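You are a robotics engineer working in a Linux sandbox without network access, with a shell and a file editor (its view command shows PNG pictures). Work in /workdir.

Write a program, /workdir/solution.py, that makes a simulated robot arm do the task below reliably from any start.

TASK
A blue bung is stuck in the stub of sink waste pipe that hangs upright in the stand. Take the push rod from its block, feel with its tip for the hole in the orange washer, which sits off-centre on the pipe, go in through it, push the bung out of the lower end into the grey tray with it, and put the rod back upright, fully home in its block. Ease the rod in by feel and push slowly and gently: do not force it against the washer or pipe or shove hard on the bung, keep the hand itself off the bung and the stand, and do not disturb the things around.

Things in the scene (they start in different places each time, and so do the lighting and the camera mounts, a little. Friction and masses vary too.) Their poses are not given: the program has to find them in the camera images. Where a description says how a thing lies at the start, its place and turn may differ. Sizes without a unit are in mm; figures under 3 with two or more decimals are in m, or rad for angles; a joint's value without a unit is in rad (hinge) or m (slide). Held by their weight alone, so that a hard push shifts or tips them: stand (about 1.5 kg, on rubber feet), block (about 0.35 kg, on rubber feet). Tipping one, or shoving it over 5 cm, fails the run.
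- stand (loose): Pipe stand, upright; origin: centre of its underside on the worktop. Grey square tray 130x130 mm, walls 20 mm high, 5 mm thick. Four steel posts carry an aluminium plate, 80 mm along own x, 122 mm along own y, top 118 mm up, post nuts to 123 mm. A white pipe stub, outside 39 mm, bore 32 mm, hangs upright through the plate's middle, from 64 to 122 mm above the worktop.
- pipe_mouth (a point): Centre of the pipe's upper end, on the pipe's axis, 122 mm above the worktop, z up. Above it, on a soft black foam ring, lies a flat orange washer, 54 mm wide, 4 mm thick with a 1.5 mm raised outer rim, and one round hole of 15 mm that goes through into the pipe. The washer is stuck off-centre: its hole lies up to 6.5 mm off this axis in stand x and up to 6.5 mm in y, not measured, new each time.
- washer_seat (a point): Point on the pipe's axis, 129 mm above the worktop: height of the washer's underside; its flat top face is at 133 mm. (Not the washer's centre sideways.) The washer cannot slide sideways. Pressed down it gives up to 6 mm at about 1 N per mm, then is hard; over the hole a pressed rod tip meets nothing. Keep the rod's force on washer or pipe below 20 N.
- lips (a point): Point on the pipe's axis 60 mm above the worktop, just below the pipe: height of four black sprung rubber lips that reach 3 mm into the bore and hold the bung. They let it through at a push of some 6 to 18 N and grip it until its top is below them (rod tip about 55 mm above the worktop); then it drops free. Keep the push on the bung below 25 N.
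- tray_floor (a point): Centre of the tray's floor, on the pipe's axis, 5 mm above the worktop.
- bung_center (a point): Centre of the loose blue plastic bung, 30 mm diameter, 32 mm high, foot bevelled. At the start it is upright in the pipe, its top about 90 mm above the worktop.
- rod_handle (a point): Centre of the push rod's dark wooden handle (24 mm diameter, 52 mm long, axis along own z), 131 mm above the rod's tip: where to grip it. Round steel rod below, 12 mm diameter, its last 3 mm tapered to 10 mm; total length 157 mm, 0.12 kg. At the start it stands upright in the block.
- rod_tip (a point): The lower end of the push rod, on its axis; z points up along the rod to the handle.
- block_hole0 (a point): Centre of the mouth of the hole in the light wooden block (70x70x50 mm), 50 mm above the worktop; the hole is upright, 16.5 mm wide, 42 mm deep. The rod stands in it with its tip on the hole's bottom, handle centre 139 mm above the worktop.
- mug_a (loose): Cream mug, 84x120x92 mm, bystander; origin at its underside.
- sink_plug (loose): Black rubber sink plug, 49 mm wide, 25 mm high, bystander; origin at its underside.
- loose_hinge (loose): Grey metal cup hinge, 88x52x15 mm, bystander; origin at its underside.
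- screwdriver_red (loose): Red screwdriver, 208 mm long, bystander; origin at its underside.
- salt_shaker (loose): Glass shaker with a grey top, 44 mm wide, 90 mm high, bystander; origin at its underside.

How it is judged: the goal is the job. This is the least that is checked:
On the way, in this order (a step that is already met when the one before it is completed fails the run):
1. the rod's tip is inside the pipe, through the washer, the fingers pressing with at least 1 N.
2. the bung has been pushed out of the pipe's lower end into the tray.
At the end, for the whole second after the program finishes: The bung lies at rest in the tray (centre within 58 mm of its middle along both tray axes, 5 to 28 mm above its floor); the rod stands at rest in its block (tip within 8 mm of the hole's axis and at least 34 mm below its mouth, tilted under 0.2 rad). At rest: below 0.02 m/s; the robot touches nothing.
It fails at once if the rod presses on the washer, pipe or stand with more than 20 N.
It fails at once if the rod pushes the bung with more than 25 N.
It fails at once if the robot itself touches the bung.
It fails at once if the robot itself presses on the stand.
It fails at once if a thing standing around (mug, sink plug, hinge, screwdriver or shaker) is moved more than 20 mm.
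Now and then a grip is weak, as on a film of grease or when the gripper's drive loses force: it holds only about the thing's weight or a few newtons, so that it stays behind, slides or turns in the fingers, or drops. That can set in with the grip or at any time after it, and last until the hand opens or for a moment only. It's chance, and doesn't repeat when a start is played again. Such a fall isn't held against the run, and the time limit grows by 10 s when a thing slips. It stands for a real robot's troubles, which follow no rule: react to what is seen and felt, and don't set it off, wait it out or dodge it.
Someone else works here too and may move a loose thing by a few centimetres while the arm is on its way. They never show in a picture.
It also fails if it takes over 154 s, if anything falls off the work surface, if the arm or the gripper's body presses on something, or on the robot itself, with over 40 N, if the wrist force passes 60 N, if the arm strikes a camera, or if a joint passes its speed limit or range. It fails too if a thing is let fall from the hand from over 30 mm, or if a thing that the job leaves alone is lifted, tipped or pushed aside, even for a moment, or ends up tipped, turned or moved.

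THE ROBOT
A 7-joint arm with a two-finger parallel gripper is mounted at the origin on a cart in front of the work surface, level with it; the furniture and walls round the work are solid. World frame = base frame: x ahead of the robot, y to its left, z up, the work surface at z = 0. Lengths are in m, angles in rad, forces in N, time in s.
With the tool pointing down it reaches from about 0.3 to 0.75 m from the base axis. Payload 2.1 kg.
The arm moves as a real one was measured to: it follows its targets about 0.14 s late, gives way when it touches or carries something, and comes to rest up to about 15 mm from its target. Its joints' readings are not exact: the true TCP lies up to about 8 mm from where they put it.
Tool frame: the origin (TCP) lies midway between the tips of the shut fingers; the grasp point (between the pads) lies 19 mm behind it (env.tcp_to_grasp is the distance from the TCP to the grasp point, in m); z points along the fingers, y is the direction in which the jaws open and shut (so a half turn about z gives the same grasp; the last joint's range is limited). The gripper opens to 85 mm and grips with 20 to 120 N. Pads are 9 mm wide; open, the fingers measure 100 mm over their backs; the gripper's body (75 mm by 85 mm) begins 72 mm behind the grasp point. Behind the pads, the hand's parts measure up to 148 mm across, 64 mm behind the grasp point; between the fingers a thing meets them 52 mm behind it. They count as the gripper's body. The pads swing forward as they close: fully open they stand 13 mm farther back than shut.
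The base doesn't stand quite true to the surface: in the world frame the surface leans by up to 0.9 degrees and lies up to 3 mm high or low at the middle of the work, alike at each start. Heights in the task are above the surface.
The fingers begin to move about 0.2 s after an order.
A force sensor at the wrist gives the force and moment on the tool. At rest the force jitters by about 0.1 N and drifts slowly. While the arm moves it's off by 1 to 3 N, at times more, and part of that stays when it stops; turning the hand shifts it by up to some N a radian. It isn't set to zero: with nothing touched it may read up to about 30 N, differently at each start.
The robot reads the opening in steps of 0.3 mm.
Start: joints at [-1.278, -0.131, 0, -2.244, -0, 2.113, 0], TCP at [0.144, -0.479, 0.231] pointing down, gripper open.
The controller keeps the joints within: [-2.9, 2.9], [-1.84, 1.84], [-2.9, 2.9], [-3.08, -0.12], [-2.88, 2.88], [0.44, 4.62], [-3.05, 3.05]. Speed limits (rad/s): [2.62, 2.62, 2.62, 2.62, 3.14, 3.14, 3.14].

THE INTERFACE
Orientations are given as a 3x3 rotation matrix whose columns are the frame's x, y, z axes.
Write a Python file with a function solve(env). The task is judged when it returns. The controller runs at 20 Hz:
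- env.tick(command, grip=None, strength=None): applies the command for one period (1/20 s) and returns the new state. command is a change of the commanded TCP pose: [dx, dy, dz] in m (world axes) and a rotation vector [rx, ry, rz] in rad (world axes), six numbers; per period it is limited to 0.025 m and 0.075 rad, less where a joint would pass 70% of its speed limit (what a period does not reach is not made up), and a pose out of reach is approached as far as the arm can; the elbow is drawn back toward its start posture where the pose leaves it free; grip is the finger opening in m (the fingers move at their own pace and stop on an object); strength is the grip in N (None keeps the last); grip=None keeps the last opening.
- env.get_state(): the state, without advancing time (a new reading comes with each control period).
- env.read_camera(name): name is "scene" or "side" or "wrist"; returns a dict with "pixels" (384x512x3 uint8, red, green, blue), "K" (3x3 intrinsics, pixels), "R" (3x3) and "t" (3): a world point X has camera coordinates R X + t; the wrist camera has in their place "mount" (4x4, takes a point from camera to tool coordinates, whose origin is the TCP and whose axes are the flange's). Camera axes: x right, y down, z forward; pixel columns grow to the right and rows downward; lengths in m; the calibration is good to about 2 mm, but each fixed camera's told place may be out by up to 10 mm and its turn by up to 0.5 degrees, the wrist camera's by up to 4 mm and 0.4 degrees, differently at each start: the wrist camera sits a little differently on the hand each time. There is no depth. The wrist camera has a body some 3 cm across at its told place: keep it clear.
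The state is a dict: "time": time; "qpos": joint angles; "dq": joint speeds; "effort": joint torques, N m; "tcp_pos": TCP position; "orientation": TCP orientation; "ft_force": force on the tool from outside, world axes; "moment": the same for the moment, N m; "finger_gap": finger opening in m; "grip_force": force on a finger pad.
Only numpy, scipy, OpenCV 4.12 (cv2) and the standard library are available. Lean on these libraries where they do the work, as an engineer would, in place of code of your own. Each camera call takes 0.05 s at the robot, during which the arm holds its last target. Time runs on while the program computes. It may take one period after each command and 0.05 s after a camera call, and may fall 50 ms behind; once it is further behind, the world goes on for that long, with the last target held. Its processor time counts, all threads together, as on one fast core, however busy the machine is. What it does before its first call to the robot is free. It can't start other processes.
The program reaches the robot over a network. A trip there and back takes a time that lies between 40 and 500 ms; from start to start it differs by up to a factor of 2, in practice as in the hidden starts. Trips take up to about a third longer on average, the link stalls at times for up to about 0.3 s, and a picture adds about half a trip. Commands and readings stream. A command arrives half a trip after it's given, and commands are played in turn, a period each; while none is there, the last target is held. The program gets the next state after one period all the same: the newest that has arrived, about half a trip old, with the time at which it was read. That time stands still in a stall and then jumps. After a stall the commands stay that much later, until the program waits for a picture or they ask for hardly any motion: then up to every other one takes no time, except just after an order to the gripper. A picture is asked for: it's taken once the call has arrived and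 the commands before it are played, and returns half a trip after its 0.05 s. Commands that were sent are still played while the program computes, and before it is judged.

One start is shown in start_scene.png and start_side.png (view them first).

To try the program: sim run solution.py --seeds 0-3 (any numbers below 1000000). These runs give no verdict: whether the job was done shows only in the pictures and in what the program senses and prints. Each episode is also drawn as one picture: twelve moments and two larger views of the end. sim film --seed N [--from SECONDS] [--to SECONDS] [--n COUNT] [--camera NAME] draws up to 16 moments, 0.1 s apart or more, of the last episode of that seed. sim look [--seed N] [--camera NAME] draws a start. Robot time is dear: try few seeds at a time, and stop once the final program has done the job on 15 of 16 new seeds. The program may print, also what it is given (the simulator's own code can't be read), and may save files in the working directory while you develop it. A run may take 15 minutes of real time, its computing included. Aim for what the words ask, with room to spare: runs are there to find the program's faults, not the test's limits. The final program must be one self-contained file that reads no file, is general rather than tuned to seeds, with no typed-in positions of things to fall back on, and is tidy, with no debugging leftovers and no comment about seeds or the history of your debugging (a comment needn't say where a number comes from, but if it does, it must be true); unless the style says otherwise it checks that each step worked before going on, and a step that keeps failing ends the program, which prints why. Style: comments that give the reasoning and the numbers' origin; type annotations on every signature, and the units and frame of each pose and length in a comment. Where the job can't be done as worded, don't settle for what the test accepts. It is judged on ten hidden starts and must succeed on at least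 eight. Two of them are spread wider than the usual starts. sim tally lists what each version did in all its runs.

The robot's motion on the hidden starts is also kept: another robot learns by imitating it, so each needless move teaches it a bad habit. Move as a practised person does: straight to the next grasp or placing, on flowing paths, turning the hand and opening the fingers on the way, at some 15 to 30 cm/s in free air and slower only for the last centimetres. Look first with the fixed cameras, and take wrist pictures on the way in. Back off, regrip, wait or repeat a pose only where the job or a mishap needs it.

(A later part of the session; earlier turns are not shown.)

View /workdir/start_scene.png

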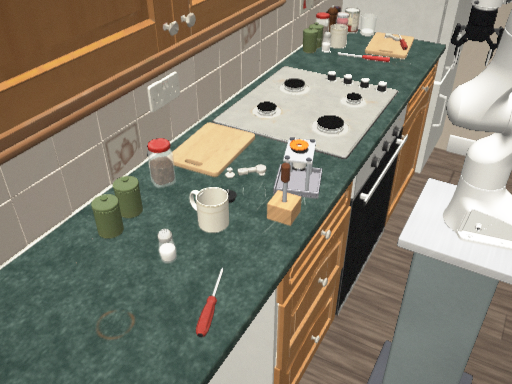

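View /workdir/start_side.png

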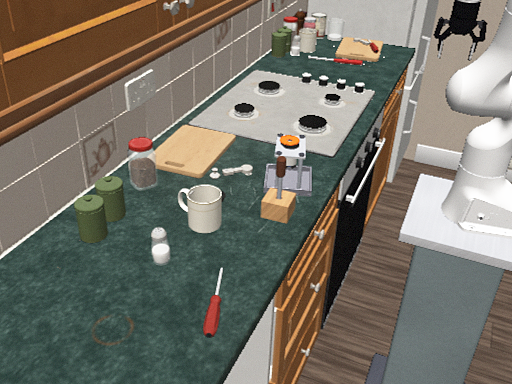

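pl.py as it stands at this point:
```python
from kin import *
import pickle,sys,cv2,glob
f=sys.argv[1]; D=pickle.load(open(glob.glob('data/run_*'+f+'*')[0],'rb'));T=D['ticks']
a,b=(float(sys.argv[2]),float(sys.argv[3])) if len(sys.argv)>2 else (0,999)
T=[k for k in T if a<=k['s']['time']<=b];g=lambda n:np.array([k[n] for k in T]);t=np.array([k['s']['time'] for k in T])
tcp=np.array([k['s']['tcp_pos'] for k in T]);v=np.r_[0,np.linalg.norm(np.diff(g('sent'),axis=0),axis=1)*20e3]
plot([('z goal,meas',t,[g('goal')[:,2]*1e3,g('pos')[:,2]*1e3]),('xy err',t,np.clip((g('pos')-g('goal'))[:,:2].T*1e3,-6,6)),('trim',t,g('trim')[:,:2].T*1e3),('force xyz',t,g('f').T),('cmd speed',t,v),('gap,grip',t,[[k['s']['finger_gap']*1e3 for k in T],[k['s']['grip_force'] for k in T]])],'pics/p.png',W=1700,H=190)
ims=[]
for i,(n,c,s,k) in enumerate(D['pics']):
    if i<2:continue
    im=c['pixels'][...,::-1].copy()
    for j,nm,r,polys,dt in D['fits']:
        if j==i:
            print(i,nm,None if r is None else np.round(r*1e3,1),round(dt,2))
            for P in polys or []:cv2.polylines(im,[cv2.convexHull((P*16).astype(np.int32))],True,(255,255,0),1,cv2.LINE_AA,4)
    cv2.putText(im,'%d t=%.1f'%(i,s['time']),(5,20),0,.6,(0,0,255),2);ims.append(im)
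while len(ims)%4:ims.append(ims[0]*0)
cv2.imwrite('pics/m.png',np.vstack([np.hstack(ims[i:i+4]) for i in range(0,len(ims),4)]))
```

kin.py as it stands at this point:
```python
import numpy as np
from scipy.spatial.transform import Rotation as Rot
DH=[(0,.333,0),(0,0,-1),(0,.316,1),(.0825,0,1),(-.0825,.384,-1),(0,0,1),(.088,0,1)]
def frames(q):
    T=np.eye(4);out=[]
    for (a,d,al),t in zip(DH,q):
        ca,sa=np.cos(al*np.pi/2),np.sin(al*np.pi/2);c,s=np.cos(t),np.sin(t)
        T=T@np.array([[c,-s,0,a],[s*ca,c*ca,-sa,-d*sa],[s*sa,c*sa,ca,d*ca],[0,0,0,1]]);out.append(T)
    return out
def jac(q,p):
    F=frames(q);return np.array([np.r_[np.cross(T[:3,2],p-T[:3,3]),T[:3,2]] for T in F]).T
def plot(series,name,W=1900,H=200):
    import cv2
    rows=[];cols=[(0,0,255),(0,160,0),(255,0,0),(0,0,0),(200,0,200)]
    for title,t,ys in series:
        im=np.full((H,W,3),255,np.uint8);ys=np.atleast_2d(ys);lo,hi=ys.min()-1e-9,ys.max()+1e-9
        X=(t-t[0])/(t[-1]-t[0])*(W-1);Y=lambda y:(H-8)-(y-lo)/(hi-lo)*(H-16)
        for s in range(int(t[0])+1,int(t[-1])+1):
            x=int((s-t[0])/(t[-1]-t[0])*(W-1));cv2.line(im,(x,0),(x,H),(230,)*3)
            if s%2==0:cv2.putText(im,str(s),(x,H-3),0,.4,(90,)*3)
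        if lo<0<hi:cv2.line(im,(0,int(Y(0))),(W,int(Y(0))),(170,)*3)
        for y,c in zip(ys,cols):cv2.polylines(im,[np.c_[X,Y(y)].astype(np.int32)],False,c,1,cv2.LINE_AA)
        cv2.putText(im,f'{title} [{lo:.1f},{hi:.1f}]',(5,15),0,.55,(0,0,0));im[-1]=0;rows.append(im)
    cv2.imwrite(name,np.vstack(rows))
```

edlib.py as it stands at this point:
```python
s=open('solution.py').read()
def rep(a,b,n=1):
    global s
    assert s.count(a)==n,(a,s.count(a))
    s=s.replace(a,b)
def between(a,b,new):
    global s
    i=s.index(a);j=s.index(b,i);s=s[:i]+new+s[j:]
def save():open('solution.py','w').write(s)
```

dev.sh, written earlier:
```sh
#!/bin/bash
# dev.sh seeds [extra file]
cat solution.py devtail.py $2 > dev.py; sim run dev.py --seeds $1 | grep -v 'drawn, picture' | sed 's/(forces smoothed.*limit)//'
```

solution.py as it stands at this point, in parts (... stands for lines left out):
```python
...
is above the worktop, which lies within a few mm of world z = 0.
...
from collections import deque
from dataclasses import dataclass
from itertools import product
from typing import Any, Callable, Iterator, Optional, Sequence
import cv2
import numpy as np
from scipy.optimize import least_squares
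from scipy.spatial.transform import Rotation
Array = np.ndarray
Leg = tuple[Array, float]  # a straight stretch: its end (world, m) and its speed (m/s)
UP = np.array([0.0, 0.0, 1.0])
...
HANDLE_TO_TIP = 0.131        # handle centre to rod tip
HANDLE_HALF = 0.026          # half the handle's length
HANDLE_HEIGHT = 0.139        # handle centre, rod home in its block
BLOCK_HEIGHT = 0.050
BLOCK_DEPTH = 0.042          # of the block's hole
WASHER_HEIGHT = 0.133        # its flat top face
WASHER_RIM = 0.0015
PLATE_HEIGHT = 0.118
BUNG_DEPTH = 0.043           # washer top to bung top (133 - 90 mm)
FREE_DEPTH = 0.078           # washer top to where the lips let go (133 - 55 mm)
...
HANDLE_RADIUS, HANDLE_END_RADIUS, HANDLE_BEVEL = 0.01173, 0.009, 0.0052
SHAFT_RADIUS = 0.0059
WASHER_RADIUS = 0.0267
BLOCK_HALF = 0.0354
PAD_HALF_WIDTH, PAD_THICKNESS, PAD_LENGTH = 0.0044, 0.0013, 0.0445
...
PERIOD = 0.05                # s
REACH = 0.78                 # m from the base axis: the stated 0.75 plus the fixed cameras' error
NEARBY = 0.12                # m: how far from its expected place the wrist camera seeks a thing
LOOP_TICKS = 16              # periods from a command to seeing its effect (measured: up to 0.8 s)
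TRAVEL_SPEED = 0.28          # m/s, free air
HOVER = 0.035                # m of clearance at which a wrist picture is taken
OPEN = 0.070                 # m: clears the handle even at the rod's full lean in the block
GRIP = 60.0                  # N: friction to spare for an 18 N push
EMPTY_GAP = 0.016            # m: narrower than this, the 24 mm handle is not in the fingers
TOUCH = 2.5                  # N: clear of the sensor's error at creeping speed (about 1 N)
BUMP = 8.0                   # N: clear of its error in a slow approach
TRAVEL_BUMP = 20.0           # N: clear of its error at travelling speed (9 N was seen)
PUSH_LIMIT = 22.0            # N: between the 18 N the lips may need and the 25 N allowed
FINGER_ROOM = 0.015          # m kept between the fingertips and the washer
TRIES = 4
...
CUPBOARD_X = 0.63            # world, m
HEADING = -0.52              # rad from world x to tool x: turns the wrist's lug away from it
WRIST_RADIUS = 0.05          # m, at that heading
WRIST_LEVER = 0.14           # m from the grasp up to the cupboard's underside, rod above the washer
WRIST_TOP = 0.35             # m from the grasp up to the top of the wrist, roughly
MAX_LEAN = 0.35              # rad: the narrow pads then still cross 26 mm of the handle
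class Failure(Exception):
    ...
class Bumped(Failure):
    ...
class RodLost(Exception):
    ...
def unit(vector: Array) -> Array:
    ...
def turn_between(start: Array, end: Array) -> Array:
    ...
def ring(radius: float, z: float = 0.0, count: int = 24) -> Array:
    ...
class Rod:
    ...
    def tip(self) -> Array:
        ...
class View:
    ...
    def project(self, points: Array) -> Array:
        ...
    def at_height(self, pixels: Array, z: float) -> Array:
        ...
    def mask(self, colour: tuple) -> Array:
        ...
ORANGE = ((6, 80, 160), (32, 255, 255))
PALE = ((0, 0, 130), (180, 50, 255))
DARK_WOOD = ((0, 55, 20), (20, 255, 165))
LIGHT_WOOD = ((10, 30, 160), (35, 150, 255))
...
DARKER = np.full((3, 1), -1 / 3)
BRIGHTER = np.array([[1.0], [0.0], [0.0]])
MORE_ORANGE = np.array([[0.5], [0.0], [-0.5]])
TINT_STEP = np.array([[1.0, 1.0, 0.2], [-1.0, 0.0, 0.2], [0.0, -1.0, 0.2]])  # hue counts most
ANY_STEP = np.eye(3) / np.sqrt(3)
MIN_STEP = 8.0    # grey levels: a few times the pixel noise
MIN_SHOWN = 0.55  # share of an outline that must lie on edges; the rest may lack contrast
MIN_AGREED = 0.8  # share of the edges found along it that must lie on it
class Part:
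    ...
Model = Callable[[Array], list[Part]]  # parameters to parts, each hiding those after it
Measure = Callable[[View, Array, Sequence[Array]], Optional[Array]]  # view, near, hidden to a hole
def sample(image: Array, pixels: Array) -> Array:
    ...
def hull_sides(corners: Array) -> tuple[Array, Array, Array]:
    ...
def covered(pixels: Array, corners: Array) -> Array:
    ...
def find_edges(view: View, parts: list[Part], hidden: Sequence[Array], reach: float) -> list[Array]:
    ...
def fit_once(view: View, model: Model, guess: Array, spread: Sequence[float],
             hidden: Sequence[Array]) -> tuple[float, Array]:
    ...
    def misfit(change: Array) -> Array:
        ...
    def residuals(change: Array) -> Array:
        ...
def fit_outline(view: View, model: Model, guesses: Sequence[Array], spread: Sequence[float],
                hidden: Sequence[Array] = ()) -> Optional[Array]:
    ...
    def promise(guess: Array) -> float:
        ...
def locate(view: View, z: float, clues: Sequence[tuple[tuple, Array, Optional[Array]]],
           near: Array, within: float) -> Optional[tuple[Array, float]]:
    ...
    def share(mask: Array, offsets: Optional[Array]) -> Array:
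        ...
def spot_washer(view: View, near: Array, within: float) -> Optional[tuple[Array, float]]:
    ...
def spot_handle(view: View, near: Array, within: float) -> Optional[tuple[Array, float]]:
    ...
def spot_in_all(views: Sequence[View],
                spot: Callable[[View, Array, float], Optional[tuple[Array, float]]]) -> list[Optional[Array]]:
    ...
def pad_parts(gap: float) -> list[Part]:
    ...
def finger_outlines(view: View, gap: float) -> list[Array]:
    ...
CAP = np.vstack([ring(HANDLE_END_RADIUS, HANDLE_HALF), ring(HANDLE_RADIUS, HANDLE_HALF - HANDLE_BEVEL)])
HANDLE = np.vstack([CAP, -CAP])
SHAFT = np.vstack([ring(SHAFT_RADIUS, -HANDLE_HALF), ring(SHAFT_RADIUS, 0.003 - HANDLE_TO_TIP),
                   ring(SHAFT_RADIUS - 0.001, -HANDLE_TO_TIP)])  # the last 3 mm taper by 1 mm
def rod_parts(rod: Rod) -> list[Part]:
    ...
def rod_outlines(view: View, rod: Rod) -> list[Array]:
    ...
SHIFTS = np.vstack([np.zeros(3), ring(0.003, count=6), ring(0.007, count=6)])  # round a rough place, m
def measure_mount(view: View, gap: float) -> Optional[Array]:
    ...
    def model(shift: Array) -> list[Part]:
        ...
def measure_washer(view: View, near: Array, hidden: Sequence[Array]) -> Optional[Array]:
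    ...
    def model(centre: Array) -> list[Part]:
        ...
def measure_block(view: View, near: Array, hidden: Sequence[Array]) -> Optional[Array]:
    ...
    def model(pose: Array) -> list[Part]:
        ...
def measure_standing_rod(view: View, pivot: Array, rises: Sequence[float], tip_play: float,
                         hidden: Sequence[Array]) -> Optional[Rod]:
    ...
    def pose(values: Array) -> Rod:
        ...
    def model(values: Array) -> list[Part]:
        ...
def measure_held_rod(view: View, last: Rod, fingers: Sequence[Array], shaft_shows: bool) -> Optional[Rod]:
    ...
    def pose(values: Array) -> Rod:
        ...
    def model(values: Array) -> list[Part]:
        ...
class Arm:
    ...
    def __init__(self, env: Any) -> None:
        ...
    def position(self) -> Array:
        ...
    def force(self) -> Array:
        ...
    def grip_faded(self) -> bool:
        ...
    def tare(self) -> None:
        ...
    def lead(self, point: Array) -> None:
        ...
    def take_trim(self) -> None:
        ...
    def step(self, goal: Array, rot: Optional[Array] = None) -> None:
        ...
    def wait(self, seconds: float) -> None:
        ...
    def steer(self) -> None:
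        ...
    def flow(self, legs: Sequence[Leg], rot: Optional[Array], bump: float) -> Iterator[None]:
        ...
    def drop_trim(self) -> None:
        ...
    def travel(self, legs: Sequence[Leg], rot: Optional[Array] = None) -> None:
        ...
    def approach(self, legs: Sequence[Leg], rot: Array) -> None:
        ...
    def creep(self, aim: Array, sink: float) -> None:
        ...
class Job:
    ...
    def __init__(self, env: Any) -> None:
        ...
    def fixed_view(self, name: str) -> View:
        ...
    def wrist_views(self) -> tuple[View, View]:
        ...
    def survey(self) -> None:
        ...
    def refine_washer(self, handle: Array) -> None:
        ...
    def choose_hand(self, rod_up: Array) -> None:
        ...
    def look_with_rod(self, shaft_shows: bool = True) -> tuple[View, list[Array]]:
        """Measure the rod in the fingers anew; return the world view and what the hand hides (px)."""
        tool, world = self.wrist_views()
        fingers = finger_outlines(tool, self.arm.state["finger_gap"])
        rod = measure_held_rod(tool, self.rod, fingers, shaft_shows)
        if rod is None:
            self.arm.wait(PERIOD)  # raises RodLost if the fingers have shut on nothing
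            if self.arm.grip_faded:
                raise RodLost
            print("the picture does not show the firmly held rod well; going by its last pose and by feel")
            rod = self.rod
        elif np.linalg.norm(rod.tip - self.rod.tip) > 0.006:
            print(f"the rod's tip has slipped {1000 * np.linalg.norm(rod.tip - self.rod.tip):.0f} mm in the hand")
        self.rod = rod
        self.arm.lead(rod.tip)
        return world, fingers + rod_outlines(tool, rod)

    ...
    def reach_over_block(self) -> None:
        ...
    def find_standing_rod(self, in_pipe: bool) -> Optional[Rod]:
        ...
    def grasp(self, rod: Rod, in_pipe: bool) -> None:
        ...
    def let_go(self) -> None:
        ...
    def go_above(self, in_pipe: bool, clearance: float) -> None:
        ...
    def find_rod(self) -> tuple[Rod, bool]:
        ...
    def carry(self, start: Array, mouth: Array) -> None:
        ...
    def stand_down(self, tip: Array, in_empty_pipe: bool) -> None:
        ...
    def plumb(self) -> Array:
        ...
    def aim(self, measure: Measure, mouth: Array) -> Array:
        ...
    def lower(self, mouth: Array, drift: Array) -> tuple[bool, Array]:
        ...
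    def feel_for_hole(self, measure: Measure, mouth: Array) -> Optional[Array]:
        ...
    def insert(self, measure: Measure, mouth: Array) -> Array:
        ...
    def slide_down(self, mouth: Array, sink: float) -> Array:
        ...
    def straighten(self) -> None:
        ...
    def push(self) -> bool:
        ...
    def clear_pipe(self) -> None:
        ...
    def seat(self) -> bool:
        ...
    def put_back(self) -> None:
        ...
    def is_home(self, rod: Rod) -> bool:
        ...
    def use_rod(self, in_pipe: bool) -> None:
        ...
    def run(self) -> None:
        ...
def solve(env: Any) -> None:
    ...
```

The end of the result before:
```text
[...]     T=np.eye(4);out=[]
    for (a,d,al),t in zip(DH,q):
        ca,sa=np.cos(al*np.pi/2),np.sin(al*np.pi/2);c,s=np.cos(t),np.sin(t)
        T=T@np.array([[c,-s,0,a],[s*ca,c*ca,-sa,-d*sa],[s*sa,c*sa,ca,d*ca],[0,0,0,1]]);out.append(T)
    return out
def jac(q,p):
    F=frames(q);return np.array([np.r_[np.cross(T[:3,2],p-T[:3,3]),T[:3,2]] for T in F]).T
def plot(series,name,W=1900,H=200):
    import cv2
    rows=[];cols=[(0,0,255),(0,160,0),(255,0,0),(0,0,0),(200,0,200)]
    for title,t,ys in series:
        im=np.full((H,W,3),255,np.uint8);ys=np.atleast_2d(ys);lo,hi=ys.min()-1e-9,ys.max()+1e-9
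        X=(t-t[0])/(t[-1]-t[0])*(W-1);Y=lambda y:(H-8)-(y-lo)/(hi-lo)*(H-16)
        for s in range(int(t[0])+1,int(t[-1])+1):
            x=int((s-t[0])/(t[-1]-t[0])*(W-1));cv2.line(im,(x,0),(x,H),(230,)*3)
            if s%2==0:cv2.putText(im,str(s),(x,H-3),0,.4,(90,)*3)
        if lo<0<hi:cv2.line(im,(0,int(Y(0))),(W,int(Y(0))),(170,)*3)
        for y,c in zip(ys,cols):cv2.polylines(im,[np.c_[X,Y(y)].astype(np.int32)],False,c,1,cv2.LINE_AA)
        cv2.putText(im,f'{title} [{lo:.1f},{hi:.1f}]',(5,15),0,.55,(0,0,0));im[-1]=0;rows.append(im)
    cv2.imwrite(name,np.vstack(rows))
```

```bash
cd /workdir && python3 pl.py 45913 20 38; python3 - <<'E'
from kin import *
import pickle,glob
np.set_printoptions(precision=3,suppress=True,linewidth=200)
D=pickle.load(open(glob.glob('data/run_*45913.pkl')[0],'rb'))
for k in D['ticks'][::3]:
    s=k['s']
    if 18<s['time']<34:
        F=frames(s['qpos']);print('%.1f'%s['time'],k['tag'],s['tcp_pos'],'w',F[6][:3,3],'up',-s['orientation'][:,2],'F',k['f'].round(1),'M',s['moment'].round(2))
E
```

View /workdir/pics/m.png

```text
2 measure_mount [-0.3  3.9  1.4] 0.05
2 measure_block [474.  328.3  50.3 515.9] 0.29
2 measure_standing_rod [ 4.735e+02  3.275e+02  1.396e+02  3.000e-01 -3.000e-01] 0.12
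3 measure_held_rod [ -1.    0.2 -18.7 109.3   9.6] 0.02
3 measure_washer [556.3 -29.3 132.7] 0.02
4 measure_washer [556.  -29.2 131.7] 0.04
4 measure_standing_rod [ 5.865e+02 -2.500e+01  2.121e+02  2.600e+00  2.000e-01] 1.07
5 measure_washer [556.  -28.8 135. ] 0.06
5 measure_standing_rod [587.  -24.9 214.2   2.   -0. ] 0.99
6 measure_held_rod [  6.    0.5 -18.2 335.9  -1.5] 0.02
6 measure_block [473.3 329.5  51.8 515.1] 0.35
7 measure_block [472.9 329.4  51.8 514.8] 0.38
7 measure_standing_rod [ 4.757e+02  3.295e+02  1.414e+02  9.000e-01 -3.000e-01] 0.07
18.1 _cp2 [ 0.559 -0.03   0.216] w [ 0.534 -0.009  0.512] up [-0.086  0.071  0.994] F [-0.4  0.   0.2] M [-0.25  0.07  0.19]
18.2 _cp2 [ 0.559 -0.03   0.213] w [ 0.534 -0.009  0.509] up [-0.086  0.071  0.994] F [-0.5 -0.   0.1] M [-0.24  0.05  0.18]
18.3 _cp2 [ 0.559 -0.03   0.21 ] w [ 0.534 -0.009  0.506] up [-0.086  0.071  0.994] F [-0.5 -0.1  0.1] M [-0.25  0.05  0.18]
18.5 _cp2 [ 0.559 -0.03   0.207] w [ 0.534 -0.009  0.503] up [-0.086  0.07   0.994] F [-0.4 -0.2  0.3] M [-0.25  0.05  0.17]
18.6 _cp2 [ 0.559 -0.03   0.204] w [ 0.534 -0.009  0.501] up [-0.086  0.07   0.994] F [0.3 0.2 0.2] M [-0.25  0.08  0.2 ]
18.8 _cp2 [ 0.559 -0.03   0.203] w [ 0.534 -0.009  0.5  ] up [-0.085  0.07   0.994] F [0.1 0.1 0.5] M [-0.26  0.07  0.2 ]
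18.9 _cp2 [ 0.559 -0.03   0.203] w [ 0.534 -0.009  0.5  ] up [-0.086  0.07   0.994] F [ 0.3 -0.   0.3] M [-0.26  0.05  0.2 ]
19.1 _cp2 [ 0.559 -0.03   0.203] w [ 0.534 -0.009  0.5  ] up [-0.086  0.07   0.994] F [0.1 0.1 0.4] M [-0.27  0.06  0.21]
19.2 _cp2 [ 0.559 -0.03   0.203] w [ 0.534 -0.009  0.5  ] up [-0.086  0.07   0.994] F [ 0.1 -0.1  0.2] M [-0.27  0.06  0.2 ]
19.4 _cp2 [ 0.559 -0.03   0.203] w [ 0.534 -0.009  0.5  ] up [-0.086  0.07   0.994] F [0.3 0.1 0.3] M [-0.26  0.06  0.2 ]
19.5 _cp2 [ 0.559 -0.03   0.203] w [ 0.534 -0.009  0.5  ] up [-0.086  0.07   0.994] F [ 0.1 -0.3  0.2] M [-0.27  0.06  0.19]
19.7 _cp2 [ 0.559 -0.029  0.203] w [ 0.534 -0.008  0.5  ] up [-0.085  0.07   0.994] F [-0.4 -0.3  0.2] M [-0.26  0.05  0.18]
19.8 _cp2 [ 0.559 -0.028  0.202] w [ 0.534 -0.007  0.498] up [-0.083  0.07   0.994] F [ 0.6 -0.8  0.1] M [-0.76 -0.14  0.19]
20.0 _cp2 [ 0.559 -0.028  0.201] w [ 0.537 -0.007  0.498] up [-0.075  0.071  0.995] F [ 1.1 -1.3  0.2] M [-0.97 -0.31  0.19]
20.1 _cp2 [ 0.56  -0.028  0.201] w [ 0.542 -0.006  0.498] up [-0.061  0.075  0.995] F [ 1.1 -1.5  0.3] M [-0.85 -0.37  0.21]
20.3 _cp2 [ 0.562 -0.027  0.201] w [ 0.55  -0.002  0.498] up [-0.039  0.084  0.996] F [ 1.4 -2.1  0.6] M [-0.78 -0.38  0.21]
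20.4 _cp2 [ 0.563 -0.027  0.2  ] w [0.557 0.001 0.497] up [-0.021  0.093  0.995] F [ 1.6 -1.9  1.1] M [-0.72 -0.4   0.23]
20.6 _cp2 [ 0.565 -0.026  0.199] w [0.565 0.005 0.496] up [0.001 0.103 0.995] F [ 1.3 -1.6  0.5] M [-0.61 -0.39  0.25]
20.7 _cp2 [ 0.566 -0.025  0.198] w [0.573 0.008 0.494] up [0.023 0.113 0.993] F [ 1.  -1.3  0.1] M [-0.53 -0.36  0.26]
20.9 let_go [ 0.568 -0.025  0.198] w [0.579 0.011 0.494] up [0.039 0.12  0.992] F [ 1.1 -0.4  0.7] M [-0.49 -0.28  0.25]
21.0 let_go [ 0.569 -0.024  0.197] w [0.585 0.013 0.493] up [0.052 0.126 0.991] F [ 0.7 -0.5  1.5] M [-0.49 -0.25  0.26]
21.2 let_go [ 0.57  -0.024  0.197] w [0.589 0.015 0.492] up [0.063 0.132 0.989] F [ 0.5 -0.8  1.5] M [-0.55 -0.17  0.26]
21.3 go_above [ 0.57  -0.024  0.197] w [0.59  0.016 0.492] up [0.066 0.133 0.989] F [ 0.8 -1.   1.4] M [-0.48 -0.23  0.26]
21.5 go_above [ 0.57  -0.024  0.197] w [0.59  0.016 0.492] up [0.066 0.133 0.989] F [ 0.4 -1.   0.3] M [-0.49 -0.15  0.26]
21.6 go_above [ 0.57  -0.024  0.197] w [0.59  0.016 0.492] up [0.066 0.133 0.989] F [0.8 0.2 1.2] M [-0.16 -0.21  0.22]
21.8 go_above [ 0.57  -0.024  0.197] w [0.59  0.016 0.492] up [0.066 0.133 0.989] F [0.5 0.1 1.3] M [-0.17 -0.2   0.22]
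21.9 go_above [ 0.57  -0.024  0.197] w [0.59  0.016 0.492] up [0.066 0.133 0.989] F [0.6 0.  1.3] M [-0.17 -0.19  0.22]
22.1 go_above [ 0.57  -0.024  0.197] w [0.59  0.016 0.492] up [0.066 0.133 0.989] F [0.5 0.1 1.1] M [-0.17 -0.19  0.22]
22.2 go_above [ 0.573 -0.024  0.2  ] w [0.59  0.016 0.495] up [0.055 0.132 0.99 ] F [ 1.2 -0.3  0.1] M [-0.14 -0.18  0.23]
22.4 go_above [ 0.578 -0.024  0.218] w [0.585 0.014 0.514] up [0.021 0.125 0.992] F [-0.3 -0.4 -0.6] M [-0.17 -0.14  0.22]
22.5 wrist_views [ 0.582 -0.023  0.241] w [0.577 0.01  0.537] up [-0.017  0.111  0.994] F [2.  0.7 1.4] M [-0.22 -0.07  0.21]
24.5 grasp [ 0.578 -0.022  0.277] w [0.553 0.    0.574] up [-0.084  0.074  0.994] F [-0.1 -0.2  0.2] M [-0.27  0.04  0.19]
24.7 grasp [ 0.578 -0.022  0.277] w [0.553 0.    0.574] up [-0.084  0.074  0.994] F [-0.1 -0.   0.1] M [-0.28  0.04  0.19]
24.8 grasp [ 0.578 -0.022  0.277] w [0.553 0.    0.574] up [-0.084  0.074  0.994] F [-0.1 -0.   0. ] M [-0.27  0.04  0.19]
25.0 grasp [ 0.578 -0.022  0.277] w [0.553 0.    0.574] up [-0.084  0.074  0.994] F [-0.1  0.2  0.1] M [-0.27  0.04  0.2 ]
25.1 grasp [ 0.578 -0.022  0.277] w [0.553 0.    0.574] up [-0.084  0.074  0.994] F [-0.  0.  0.] M [-0.27  0.04  0.19]
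25.3 grasp [ 0.578 -0.022  0.277] w [0.553 0.    0.574] up [-0.083  0.074  0.994] F [-0.3 -0.   0.1] M [-0.28  0.04  0.2 ]
25.4 grasp [ 0.579 -0.022  0.275] w [0.554 0.    0.572] up [-0.081  0.074  0.994] F [-0.8  0.2  0.7] M [-0.29  0.04  0.18]
25.6 grasp [ 0.581 -0.021  0.268] w [0.558 0.001 0.565] up [-0.077  0.074  0.994] F [-0.9 -0.  -0.1] M [-0.27  0.04  0.19]
25.7 grasp [ 0.585 -0.02   0.257] w [0.566 0.003 0.554] up [-0.065  0.079  0.995] F [-0.3 -1.3  1.5] M [-0.26  0.03  0.19]
25.9 grasp [ 0.591 -0.021  0.248] w [0.575 0.006 0.544] up [-0.054  0.09   0.994] F [ 0.7  0.  -0.3] M [-0.24 -0.03  0.2 ]
26.0 go_above [ 0.593 -0.023  0.241] w [0.58  0.008 0.537] up [-0.044  0.103  0.994] F [-10.9   0.4   3.1] M [-0.48  0.65 -0.65]
26.2 go_above [ 0.592 -0.026  0.238] w [0.58  0.01  0.534] up [-0.038  0.119  0.992] F [-9.2 -0.6  3.2] M [-0.44  0.52 -0.53]
26.3 go_above [ 0.589 -0.028  0.23 ] w [0.581 0.012 0.526] up [-0.025  0.133  0.991] F [-7.  -1.9  1.6] M [-0.37  0.42 -0.43]
26.5 go_above [ 0.586 -0.028  0.219] w [0.584 0.015 0.514] up [-0.009  0.144  0.99 ] F [ 0.4 -0.  -0.2] M [-0.17 -0.04  0.2 ]
26.6 go_above [ 0.589 -0.026  0.212] w [0.586 0.018 0.507] up [-0.011  0.147  0.989] F [ 0.2  0.4 -0.8] M [-0.12 -0.06  0.21]
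26.8 go_above [ 0.595 -0.025  0.214] w [0.586 0.019 0.509] up [-0.03   0.149  0.988] F [ 1.   0.5 -0.9] M [-0.13 -0.03  0.21]
26.9 go_above [ 0.594 -0.026  0.219] w [0.582 0.019 0.514] up [-0.038  0.149  0.988] F [ -3.5   0.1 -10.9] M [ 0.63  0.72 -0.04]
27.1 go_above [ 0.597 -0.026  0.234] w [0.575 0.019 0.528] up [-0.073  0.151  0.986] F [-0.7  0.8 -2.9] M [-0.14 -0.05  0.19]
27.3 go_above [ 0.602 -0.027  0.273] w [0.559 0.019 0.564] up [-0.142  0.153  0.978] F [-0.  -0.2  0.8] M [-0.17  0.05  0.18]
27.4 go_above [ 0.594 -0.027  0.293] w [0.537 0.019 0.582] up [-0.191  0.155  0.969] F [-0.5 -0.4  1.1] M [-0.17  0.15  0.17]
27.5 wrist_views [ 0.581 -0.027  0.295] w [0.514 0.02  0.582] up [-0.225  0.157  0.962] F [-2.2 -0.9  0.8] M [-0.17  0.27  0.14]
27.7 wrist_views [ 0.567 -0.025  0.283] w [0.489 0.022 0.567] up [-0.261  0.157  0.953] F [-1.9  1.  -0.8] M [-0.15  0.37  0.12]
29.2 grasp [ 0.561 -0.025  0.274] w [0.478 0.022 0.557] up [-0.279  0.155  0.948] F [-0.   0.3 -0.1] M [-0.13  0.35  0.13]
29.4 grasp [ 0.561 -0.025  0.274] w [0.478 0.022 0.557] up [-0.279  0.155  0.948] F [-0.1  0.1 -0.1] M [-0.14  0.35  0.13]
29.5 grasp [ 0.561 -0.025  0.274] w [0.478 0.022 0.557] up [-0.279  0.155  0.948] F [-0.   0.2 -0. ] M [-0.14  0.35  0.13]
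29.7 grasp [ 0.561 -0.025  0.274] w [0.478 0.021 0.557] up [-0.279  0.155  0.948] F [ 0.1  0.6 -0.1] M [-0.13  0.36  0.14]
29.8 grasp [ 0.561 -0.025  0.274] w [0.478 0.021 0.557] up [-0.279  0.155  0.948] F [ 0.1  0.6 -0.3] M [-0.14  0.36  0.13]
30.0 grasp [ 0.561 -0.024  0.273] w [0.478 0.022 0.556] up [-0.278  0.155  0.948] F [-0.8  0.6  0.1] M [-0.15  0.37  0.13]
30.1 grasp [ 0.564 -0.023  0.27 ] w [0.484 0.024 0.553] up [-0.267  0.157  0.951] F [-0.2  0.1 -0.2] M [-0.13  0.38  0.14]
30.3 grasp [ 0.572 -0.023  0.264] w [0.498 0.025 0.55 ] up [-0.246  0.161  0.956] F [-0.5  0.1  0.2] M [-0.12  0.3   0.13]
30.4 grasp [ 0.58  -0.022  0.259] w [0.513 0.027 0.546] up [-0.222  0.165  0.961] F [1.1 0.5 0.7] M [-0.12  0.28  0.15]
30.6 grasp [ 0.589 -0.022  0.253] w [0.531 0.029 0.541] up [-0.193  0.171  0.966] F [ 0.6 -0.6 -0.1] M [-0.12  0.22  0.17]
30.7 grasp [ 0.595 -0.022  0.247] w [0.546 0.03  0.537] up [-0.167  0.175  0.97 ] F [ 1.7 -0.1  0.2] M [-0.11  0.15  0.16]
30.9 grasp [ 0.598 -0.023  0.239] w [0.557 0.031 0.53 ] up [-0.138  0.179  0.974] F [1.3 0.2 0.2] M [-0.11  0.12  0.19]
31.0 grasp [ 0.597 -0.024  0.23 ] w [0.564 0.031 0.521] up [-0.109  0.183  0.977] F [ 1.2 -0.1 -0.8] M [-0.1   0.09  0.19]
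31.2 grasp [ 0.593 -0.025  0.218] w [0.57  0.031 0.51 ] up [-0.075  0.187  0.98 ] F [ 0.7  0.1 -0.2] M [-0.09  0.05  0.2 ]
31.3 grasp [ 0.588 -0.026  0.209] w [0.574 0.031 0.502] up [-0.047  0.19   0.981] F [ 1.2  0.2 -0.2] M [-0.08  0.01  0.19]
31.5 grasp [ 0.585 -0.027  0.202] w [0.579 0.031 0.495] up [-0.021  0.193  0.981] F [1.5 0.1 0.2] M [-0.09 -0.05  0.21]
31.6 grasp [ 0.583 -0.028  0.198] w [0.583 0.031 0.491] up [-0.     0.196  0.981] F [2.2 1.1 0.4] M [-0.09 -0.07  0.21]
31.8 grasp [ 0.582 -0.027  0.195] w [0.586 0.032 0.488] up [0.014 0.198 0.98 ] F [1.9 0.1 0.1] M [-0.07 -0.1   0.2 ]
31.9 grasp [ 0.581 -0.027  0.193] w [0.59  0.033 0.485] up [0.027 0.2   0.979] F [1.8 1.  0.4] M [-0.09 -0.12  0.23]
32.1 grasp [ 0.581 -0.027  0.193] w [0.59  0.033 0.485] up [0.029 0.201 0.979] F [1.5 0.9 0.6] M [-0.08 -0.13  0.22]
32.2 grasp [ 0.581 -0.027  0.193] w [0.59  0.033 0.485] up [0.029 0.201 0.979] F [1.5 0.9 0.5] M [-0.06 -0.12  0.21]
32.4 grasp [ 0.581 -0.027  0.193] w [0.59  0.033 0.485] up [0.029 0.201 0.979] F [1.5 0.6 0.3] M [-0.08 -0.13  0.22]
32.5 grasp [ 0.581 -0.027  0.193] w [0.59  0.033 0.485] up [0.029 0.201 0.979] F [1.5 0.9 0.5] M [-0.07 -0.13  0.22]
32.6 straighten [ 0.581 -0.027  0.193] w [0.59  0.033 0.485] up [0.03  0.202 0.979] F [1.8 1.2 1.3] M [ 0.01 -0.22  0.22]
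32.8 straighten [ 0.581 -0.027  0.193] w [0.59  0.033 0.485] up [0.03  0.202 0.979] F [1.9 1.4 1. ] M [ 0.12 -0.23  0.21]
33.0 straighten [ 0.581 -0.027  0.193] w [0.59  0.033 0.485] up [0.03  0.203 0.979] F [1.8 1.5 0.8] M [ 0.25 -0.25  0.19]
33.1 straighten [ 0.581 -0.028  0.193] w [0.59  0.033 0.485] up [0.03  0.203 0.979] F [2.2 1.8 0.7] M [ 0.35 -0.29  0.19]
33.2 straighten [ 0.582 -0.028  0.193] w [0.59  0.033 0.485] up [0.028 0.203 0.979] F [0.9 1.1 0.5] M [0.11 0.12 0.15]
33.4 straighten [ 0.583 -0.028  0.192] w [0.589 0.032 0.484] up [0.019 0.202 0.979] F [-1.8  0.8  4.1] M [-0.4   1.28  0.02]
33.5 straighten [ 0.582 -0.029  0.193] w [0.578 0.03  0.485] up [-0.013  0.195  0.981] F [-2.8  0.6  3. ] M [-0.2   1.7  -0.04]
33.7 straighten [ 0.578 -0.029  0.195] w [0.556 0.027 0.487] up [-0.073  0.187  0.98 ] F [-2.8  0.9  3.2] M [-0.14  1.6  -0.04]
33.9 straighten [ 0.573 -0.029  0.196] w [0.533 0.025 0.487] up [-0.137  0.181  0.974] F [-2.3 -0.   1.5] M [-0.21  1.48 -0.01]
```

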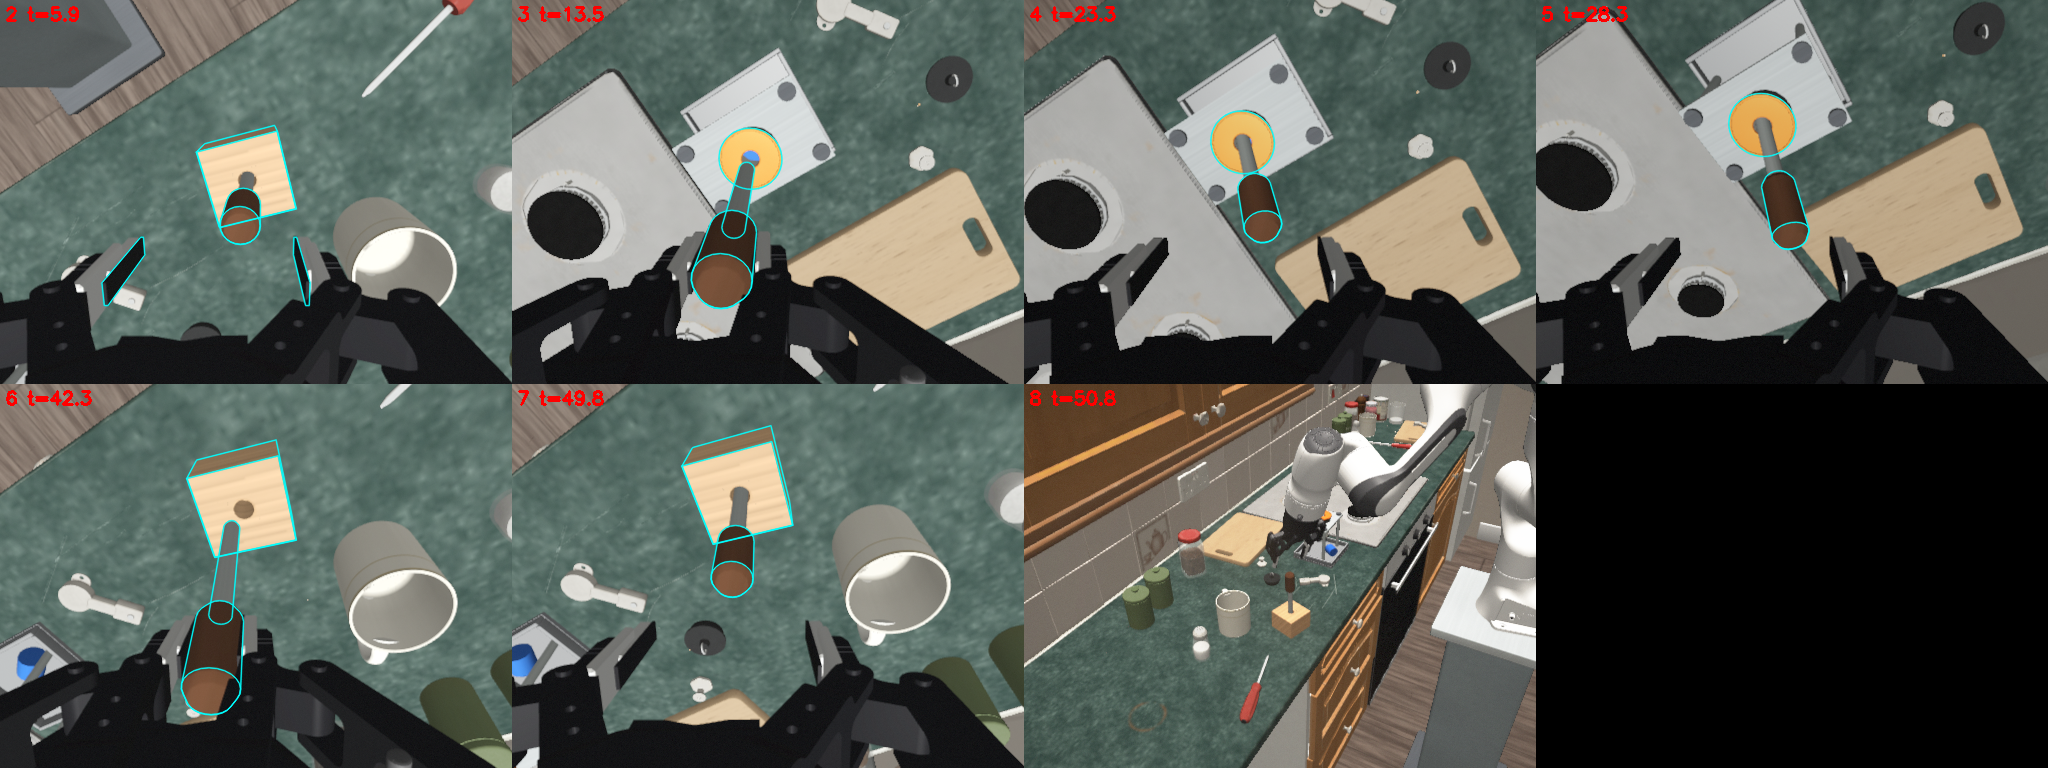

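```bash
cd /workdir && ./dev.sh 36 f_t2.py
```

```text
seed 36: ran (47.11 s, 2.23 s of it while the program computed)
  peaks : {'wrist_N': 9.31, 'joint_speed': 0.21}
  printed:
    grasp x,z by joints [  0.6 -16.9] lean 0.5 hand 0
    aim [450.  13. 132.] moved [-3.4  3.2] drift [0. 0.] rod [  0.6 -15.8]
    no firm hold on the rod; opening the hand and looking for it
    grasp x,z by joints [ -1.4 -19.7] lean 24.2 hand 0
    aim [411. 281.  51.] moved [-0.4  0.6] drift [0. 0.] rod [ -0.4 -17.4]
    done: the bung is out and the rod is back in its block
    data/run_30020743077.pkl t=45.0 reach_over_block@1.2(2,5) grasp@6.4(1,1) carry@9.3(5,4) lower@13.2(0,1) _cp2@16.3(5,3) let_go@20.4(5,3) go_above@20.9(4,2) grasp@23.9(3,2) straighten@27.5(3,4) push@29.1(9,3) carry@33.0(1,2) lower@37.4(1,1) seat@40.6(5,2) let_go@42.3(6,2) go_above@42.7(6,2)
    lowest tip 49
1 run
```

```bash
cd /workdir && python3 - <<'E'
import ast,re
src=open('solution.py').read();t=ast.parse(src)
for n in ast.walk(t):
    if isinstance(n,ast.FunctionDef):
        if n.returns is None or any(a.annotation is None and a.arg!='self' for a in n.args.args):print('annot',n.name)
        if len(re.findall(r'\b'+n.name+r'\b',src))<2:print('unused',n.name)
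for n in t.body:
    if isinstance(n,ast.Assign):
        for x in ast.walk(n.targets[0]):
            if isinstance(x,ast.Name) and len(re.findall(r'\b'+x.id+r'\b',src))<2:print('unused',x.id)
print(max(map(len,src.splitlines())),len(src.splitlines()))
E
grep -n -i 'seed\|debug\|todo' solution.py; sed -n 1,72p solution.py; sed -n '/^    def plumb/,$p' solution.py
```

```text
unused solve
115 1041
"""Push the bung out of the waste pipe with the push rod, and put the rod back.

The fixed cameras say roughly where rod and washer are.  One wrist picture on
the way in to each of the three places (rod, washer, block) gives the aim; the
last millimetres and the push are done by feel.

Units: m, rad, N, s.  "World" is the robot's base frame (z up).  "Tool" has its
origin at the TCP, z along the fingers and y along the jaws' travel.  A "height"
is above the worktop, which lies within a few mm of world z = 0.
"""
from collections import deque
from dataclasses import dataclass
from itertools import product
from typing import Any, Callable, Iterator, Optional, Sequence

import cv2
import numpy as np
from scipy.optimize import least_squares
from scipy.spatial.transform import Rotation

Array = np.ndarray
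Leg = tuple[Array, float]  # a straight stretch: its end (world, m) and its speed (m/s)
UP = np.array([0.0, 0.0, 1.0])

# Sizes from the task description (m).
HANDLE_TO_TIP = 0.131        # handle centre to rod tip
HANDLE_HALF = 0.026          # half the handle's length
HANDLE_HEIGHT = 0.139        # handle centre, rod home in its block
BLOCK_HEIGHT = 0.050
BLOCK_DEPTH = 0.042          # of the block's hole
WASHER_HEIGHT = 0.133        # its flat top face
WASHER_RIM = 0.0015
PLATE_HEIGHT = 0.118
BUNG_DEPTH = 0.043           # washer top to bung top (133 - 90 mm)
FREE_DEPTH = 0.078           # washer top to where the lips let go (133 - 55 mm)

# Sizes as they show in wrist pictures (m), measured there.  They differ a little
# from the true ones: round things are faceted and bright faces bloom.
HANDLE_RADIUS, HANDLE_END_RADIUS, HANDLE_BEVEL = 0.01173, 0.009, 0.0052
SHAFT_RADIUS = 0.0059
WASHER_RADIUS = 0.0267
BLOCK_HALF = 0.0354
PAD_HALF_WIDTH, PAD_THICKNESS, PAD_LENGTH = 0.0044, 0.0013, 0.0445

# The arm.
PERIOD = 0.05                # s
REACH = 0.78                 # m from the base axis: the stated 0.75 plus the fixed cameras' error
NEARBY = 0.12                # m: how far from its expected place the wrist camera seeks a thing
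LOOP_TICKS = 16              # periods from a command to seeing its effect (measured: up to 0.8 s)
TRAVEL_SPEED = 0.28          # m/s, free air
HOVER = 0.035                # m of clearance at which a wrist picture is taken
OPEN = 0.070                 # m: clears the handle even at the rod's full lean in the block
GRIP = 60.0                  # N: friction to spare for an 18 N push
EMPTY_GAP = 0.016            # m: narrower than this, the 24 mm handle is not in the fingers
TOUCH = 2.5                  # N: clear of the sensor's error at creeping speed (about 1 N)
BUMP = 8.0                   # N: clear of its error in a slow approach
TRAVEL_BUMP = 20.0           # N: clear of its error at travelling speed (9 N was seen)
PUSH_LIMIT = 22.0            # N: between the 18 N the lips may need and the 25 N allowed
FINGER_ROOM = 0.015          # m kept between the fingertips and the washer
TRIES = 4

# The wall cupboard hangs over the back of the worktop, level with the wrist.  Its front
# was measured by touch and in the fixed cameras' pictures.
CUPBOARD_X = 0.63            # world, m
HEADING = -0.52              # rad from world x to tool x: turns the wrist's lug away from it
WRIST_RADIUS = 0.05          # m, at that heading
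WRIST_LEVER = 0.14           # m from the grasp up to the cupboard's underside, rod above the washer
WRIST_TOP = 0.35             # m from the grasp up to the top of the wrist, roughly
MAX_LEAN = 0.35              # rad: the narrow pads then still cross 26 mm of the handle


class Failure(Exception):
    def plumb(self) -> Array:
        """Hand orientation (world) that holds the rod upright.

        A lean under 0.04 rad is let be: errors of worktop and arm come to about half that.
        """
        up = self.upright @ self.rod.up
        return self.upright if up[2] > np.cos(0.04) else turn_between(up, UP) @ self.upright

    def aim(self, measure: Measure, mouth: Array) -> Array:
        """Measure the hole (world, m) expected at mouth, with the rod hovering upright near it.

        Tip and hole are in the same picture, so errors of camera and arm cancel.  A hole
        found out of place may still be moving (the stand can creep by over 1 mm/s), so it
        gets a second picture from close above, and the two give its drift.
        """
        arm = self.arm
        self.drift, seen_at = np.zeros(3), None
        for _ in range(TRIES + 1):
            view, hidden = self.look_with_rod()
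            seen = measure(view, mouth, hidden)
            arm.tare()
            if seen is None:  # out of sight or behind the fingers: look from higher up
                arm.travel([(arm.goal + 0.04 * UP, 0.15)])
                continue
            moved, offset, mouth = (seen - mouth) * [1, 1, 0], arm.position - seen, seen
            if seen_at is not None:
                self.drift = np.clip(moved / (arm.state["time"] - seen_at), -0.003, 0.003)
                arm.take_trim()
            expected = seen_at is not None or np.linalg.norm(moved) < 0.006  # the fixed cameras' error
            upright = Rotation.from_matrix(self.plumb() @ arm.rot.T).magnitude() < 0.045
            if expected and upright and np.linalg.norm(offset[:2]) < 0.012 and offset[2] < 1.5 * HOVER:
                return mouth
            seen_at = arm.state["time"]
            arm.approach([(mouth + 0.028 * UP, 0.12), (mouth + 0.014 * UP, 0.05)], self.plumb())
        raise Failure(f"cannot line the rod up with the hole near {np.round(mouth, 3)}")

    def lower(self, mouth: Array, drift: Array) -> tuple[bool, Array]:
        """Lower the tip at the hole at mouth (world, m), which moves at drift (world, m/s).

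        Stops when the tip is in or meets something; returns which, and the hole's place by then.
        """
        arm = self.arm
        while mouth[2] - arm.goal[2] < 0.035:
            load, depth = arm.force[2], mouth[2] - arm.position[2]
            if depth > 0.005 + 0.001 * max(load, 0.0):  # deeper than the washer gives (1 mm/N)
                return True, mouth
            if load > (TOUCH if depth > -0.008 else BUMP):
                break
            mouth = mouth + drift * PERIOD
            # 12 mm/s near the face: a touch then grows to some 6 N before the arm can stop.
            # Half that while the tip is further off than its 1.5 mm of play in the washer.
            off = np.linalg.norm((arm.position - mouth + drift * LOOP_TICKS * PERIOD)[:2])
            slow = np.interp(off, [0.0012, 0.002], [0.012, 0.006])
            arm.creep(mouth, np.interp(arm.goal[2] - mouth[2], [0.005, 0.014, 0.026], [slow, 0.012, 0.045]))
        return False, mouth

    def feel_for_hole(self, measure: Measure, mouth: Array) -> Optional[Array]:
        """Slide the tip, which has landed beside the hole near mouth (world, m), over the face
        until it drops in.  Returns where that happened (world, m), or None."""
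        arm = self.arm
        arm.approach([(np.r_[arm.goal[:2], arm.position[2] - 0.003], 0.03)], arm.rot)  # ease the load
        view, hidden = self.look_with_rod()
        seen = measure(view, mouth, hidden)
        mouth = mouth if seen is None else np.r_[seen[:2], mouth[2]]
        # Friction holds the loaded tip up to 8 mm behind the goal, so the goal is not put on the
        # hole: it is drawn on for as long as the tip is not there.  After 2 s the place sought
        # spirals outwards by 4 mm a turn, less than the 5 mm in which the taper catches.
        for elapsed in np.arange(0.0, 8.0, PERIOD):
            if arm.force[2] < TOUCH / 2:  # the face has gone from under it
                return np.r_[arm.position[:2], mouth[2]]
            if np.linalg.norm(arm.force) > 1.5 * BUMP:
                break
            angle = np.pi / 2 * elapsed
            sought = mouth + 0.001 * max(elapsed - 2.0, 0.0) * np.array([np.cos(angle), np.sin(angle), 0.0])
            arm.step(arm.goal + unit((sought - arm.position) * [1, 1, 0]) * 0.009 * PERIOD)
        return None

    def insert(self, measure: Measure, mouth: Array) -> Array:
        """Get the hovering rod's tip into the hole expected at mouth; return its place (world, m)."""
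        for _ in range(TRIES):
            mouth = self.aim(measure, mouth)
            # The picture's age and the arm's delay come to about 1.2 s of drift.
            inside, mouth = self.lower(mouth + 1.2 * self.drift, self.drift)
            for _ in range(2):
                felt = None if inside else self.feel_for_hole(measure, mouth)
                if felt is None:
                    break
                inside, mouth = self.lower(felt, np.zeros(3))
            if inside:
                return mouth
            print("the tip did not find the hole; lifting and looking again")
            self.carry(mouth, mouth)
        raise Failure(f"the tip does not go into the hole near {np.round(mouth, 3)}")

    def slide_down(self, mouth: Array, sink: float) -> Array:
        """One period of sinking at sink (m/s) with the shaft central in mouth (world, m).

        Returns mouth, shifted to give way to any side force over the sensor's 1.5 N of error.
        """
        arm = self.arm
        side = arm.force * [1, 1, 0]
        mouth = mouth + side * max(1 - 1.5 / (np.linalg.norm(side) + 1e-9), 0.0) * 0.001 * PERIOD
        up = arm.state["orientation"] @ self.rod.up
        arm.creep(mouth + up * (arm.position[2] - mouth[2]) / up[2], sink)
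        return mouth

    # ---- the bung

    def straighten(self) -> None:
        """If the rod was gripped leaning in the pipe, swing it upright about the washer's hole."""
        arm = self.arm
        up = arm.rot @ self.rod.up
        if up[2] > np.cos(0.04):
            return
        # Drawn up by 8 mm meanwhile, since the tip would otherwise swing down into the bung.
        arm.lead(self.rod.tip + self.rod.up * ((self.washer[2] - arm.position[2]) / up[2] - 0.008))
        arm.approach([(self.washer, 0.006)], self.plumb())
        arm.lead(self.rod.tip)

    def push(self) -> bool:
        """Push down the pipe; whether it felt like the bung going through the lips.

        They drag on it to the end (4 to 7 N were measured), so the load must last into the
        final 12 mm and then fall away.  A rod sliding in the fingers does not feel like that.
        """
        arm, top = self.arm, self.washer[2]
        depths: deque[float] = deque(maxlen=round(5.0 / PERIOD))
        loads: deque[float] = deque(maxlen=3)
        drag = 0.0
        while True:
            depth = top - arm.position[2]
            depths.append(depth)
            loads.append(arm.force[2])
            load = float(np.mean(loads))
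            if depth > FREE_DEPTH - 0.012:
                drag = max(drag, load)
            if depth > FREE_DEPTH + 0.001 and min(loads) < TOUCH:
                return drag - min(loads) > TOUCH
            stuck = len(depths) == depths.maxlen and depth - depths[0] < 0.001
            too_low = depth > FREE_DEPTH + 0.006 or arm.state["tcp_pos"][2] < top + FINGER_ROOM
            if stuck or too_low or (arm.grip_faded and depth > BUNG_DEPTH):
                return False
            # Slow on meeting the bung, and slower still before it lets go: the arm then springs
            # forward by all that was commanded ahead.  The speed dies away towards the limit,
            # so that the loop's delay cannot carry the load past it.
            sink = min(np.interp(top - arm.goal[2], [BUNG_DEPTH - 0.01, BUNG_DEPTH], [0.025, 0.013]),
                       np.interp(depth, [FREE_DEPTH - 0.022, FREE_DEPTH - 0.014], [0.025, 0.007]),
                       0.0013 * (PUSH_LIMIT - load))
            self.washer = self.slide_down(self.washer, sink)

    def clear_pipe(self) -> None:
        """With the tip in the pipe, push the bung out; raises RodLost if it needs a new grip."""
        arm = self.arm
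        for _ in range(TRIES):
            if self.push():
                return
            # The feel was not that of a bung let go.  The picture tells how deep the tip really is.
            if arm.force[2] > BUMP:
                arm.travel([(np.r_[arm.goal[:2] + arm.trim[:2], arm.position[2]], 0.06)])
            self.look_with_rod(shaft_shows=False)
            to_go = FREE_DEPTH + 0.001 - (self.washer[2] - arm.position[2])
            if to_go < 0:
                return
            if arm.grip_faded or arm.state["tcp_pos"][2] - to_go < self.washer[2] + FINGER_ROOM + 0.004:
                raise RodLost
        raise Failure("the bung does not come out")

    # ---- putting the rod back

    def seat(self) -> bool:
        """With the tip in the block, lower it until it stands; whether that is on the bottom."""
        arm, top = self.arm, self.block[2]
        while arm.force[2] < TOUCH and top - arm.goal[2] < BLOCK_DEPTH + 0.010:
            sink = np.interp(top - arm.goal[2], [BLOCK_DEPTH - 0.008, BLOCK_DEPTH], [0.03, 0.006])
            self.block = self.slide_down(self.block, sink)
        return top - arm.position[2] > BLOCK_DEPTH - 0.005

    def put_back(self) -> None:
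        """Stand the hovering rod in its block."""
        for _ in range(TRIES):
            self.block = self.insert(measure_block, self.block)
            if self.seat():
                return
            print("the rod stuck half way into the block; drawing it out again")
            self.carry(self.block, self.block)
        raise Failure("the rod does not go home in its block")

    def is_home(self, rod: Rod) -> bool:
        """Whether the rod (world) stands on the bottom of the block's hole, leaning no more than its play."""
        return rod.up[2] > np.cos(0.17) and self.block[2] - rod.tip[2] > BLOCK_DEPTH - 0.005

    # ---- the whole

    def use_rod(self, in_pipe: bool) -> None:
        """With the rod just gripped in the pipe or the block, do what is left of the job."""
        self.rod_moved = True
        if in_pipe:
            self.straighten()
        if not self.bung_out:
            if not in_pipe:
                self.carry(self.block, self.washer)
                self.washer = self.insert(measure_washer, self.washer)
            self.clear_pipe()
            self.bung_out = in_pipe = True
        self.carry(self.washer if in_pipe else self.block, self.block)
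        self.put_back()

    def run(self) -> None:
        """Take the rod from wherever it stands and go on, until it is seen home with the bung out."""
        self.survey()
        self.choose_hand(UP)
        self.reach_over_block()
        for _ in range(2 * TRIES):
            rod, in_pipe = self.find_rod()
            if self.bung_out and not in_pipe and self.is_home(rod):
                return
            self.refine_washer(rod.centre)
            self.choose_hand(rod.up)
            try:
                self.grasp(rod, in_pipe)
                self.use_rod(in_pipe)
            except RodLost:
                print("no firm hold on the rod; opening the hand and looking for it")
            self.let_go()
        raise Failure("cannot keep a firm hold on the rod, or it will not stay home")


def solve(env: Any) -> None:
    try:
        Job(env).run()
        print("done: the bung is out and the rod is back in its block")
    except Failure as failure:
        print(f"stopped: {failure}")
```

```bash
cd /workdir && cat > ed13.py <<'E'
from edlib import *
rep('''            self.arm.wait(PERIOD)  # raises RodLost if the fingers have shut on nothing
            if self.arm.grip_faded:
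                raise RodLost
            print("the picture does not show the firmly held rod well; going by its last pose and by feel")
''','''            if self.arm.state["grip_force"] < 1.0:  # nothing between the pads
                raise RodLost
            print("the picture does not show the held rod well; going by its last pose and by feel")
''')
rep('''            self.arm.wait(PERIOD)''','',0)
rep('''            if self.arm.state["grip_force"] < 1.0:  # nothing between the pads
''','''            if self.arm.state["grip_force"] < 1.0 or self.arm.state["finger_gap"] < EMPTY_GAP:
''')
rep('''def solve(env: Any) -> None:
''','''def solve(env: Any) -> None:
    """Do the job, and print how it ended."""
''')
save()
E
python3 ed13.py && sim run solution.py --seeds 200-207 | grep -v drawn | sed 's/(forces smoothed.*limit)//'
```

```text
seed 200: ran (35.95 s, 1.52 s of it while the program computed)
  peaks : {'wrist_N': 12.39, 'joint_speed': 0.26}
  printed:
    done: the bung is out and the rod is back in its block
seed 201: ran (37.62 s, 1.5 s of it while the program computed)
  peaks : {'wrist_N': 11.47, 'joint_speed': 0.22}
  printed:
    done: the bung is out and the rod is back in its block
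seed 202: ran (37.33 s, 1.52 s of it while the program computed)
  peaks : {'wrist_N': 8.53, 'joint_speed': 0.24}
  printed:
    done: the bung is out and the rod is back in its block
seed 203: ran (41.23 s, 2.03 s of it while the program computed)
  peaks : {'wrist_N': 10.58, 'joint_speed': 0.21}
  printed:
    the grip has faded with the tip still in the hole; standing the rod down
    no firm hold on the rod; opening the hand and looking for it
    done: the bung is out and the rod is back in its block
seed 204: ran (48.87 s, 1.43 s of it while the program computed)
  peaks : {'wrist_N': 9.27, 'joint_speed': 0.25}
  printed:
    the grip has faded with the tip still in the hole; standing the rod down
    no firm hold on the rod; opening the hand and looking for it
    done: the bung is out and the rod is back in its block
seed 205: ran (37.58 s, 1.53 s of it while the program computed)
  peaks : {'wrist_N': 7.03, 'joint_speed': 0.23}
  printed:
    done: the bung is out and the rod is back in its block
seed 206: ran (37.69 s, 1.48 s of it while the program computed)
  peaks : {'wrist_N': 10.5, 'joint_speed': 0.28}
  printed:
    done: the bung is out and the rod is back in its block
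seed 207: ran (36.89 s, 1.37 s of it while the program computed)
  peaks : {'wrist_N': 8.59, 'joint_speed': 0.25}
  printed:
    done: the bung is out and the rod is back in its block
8 run
```

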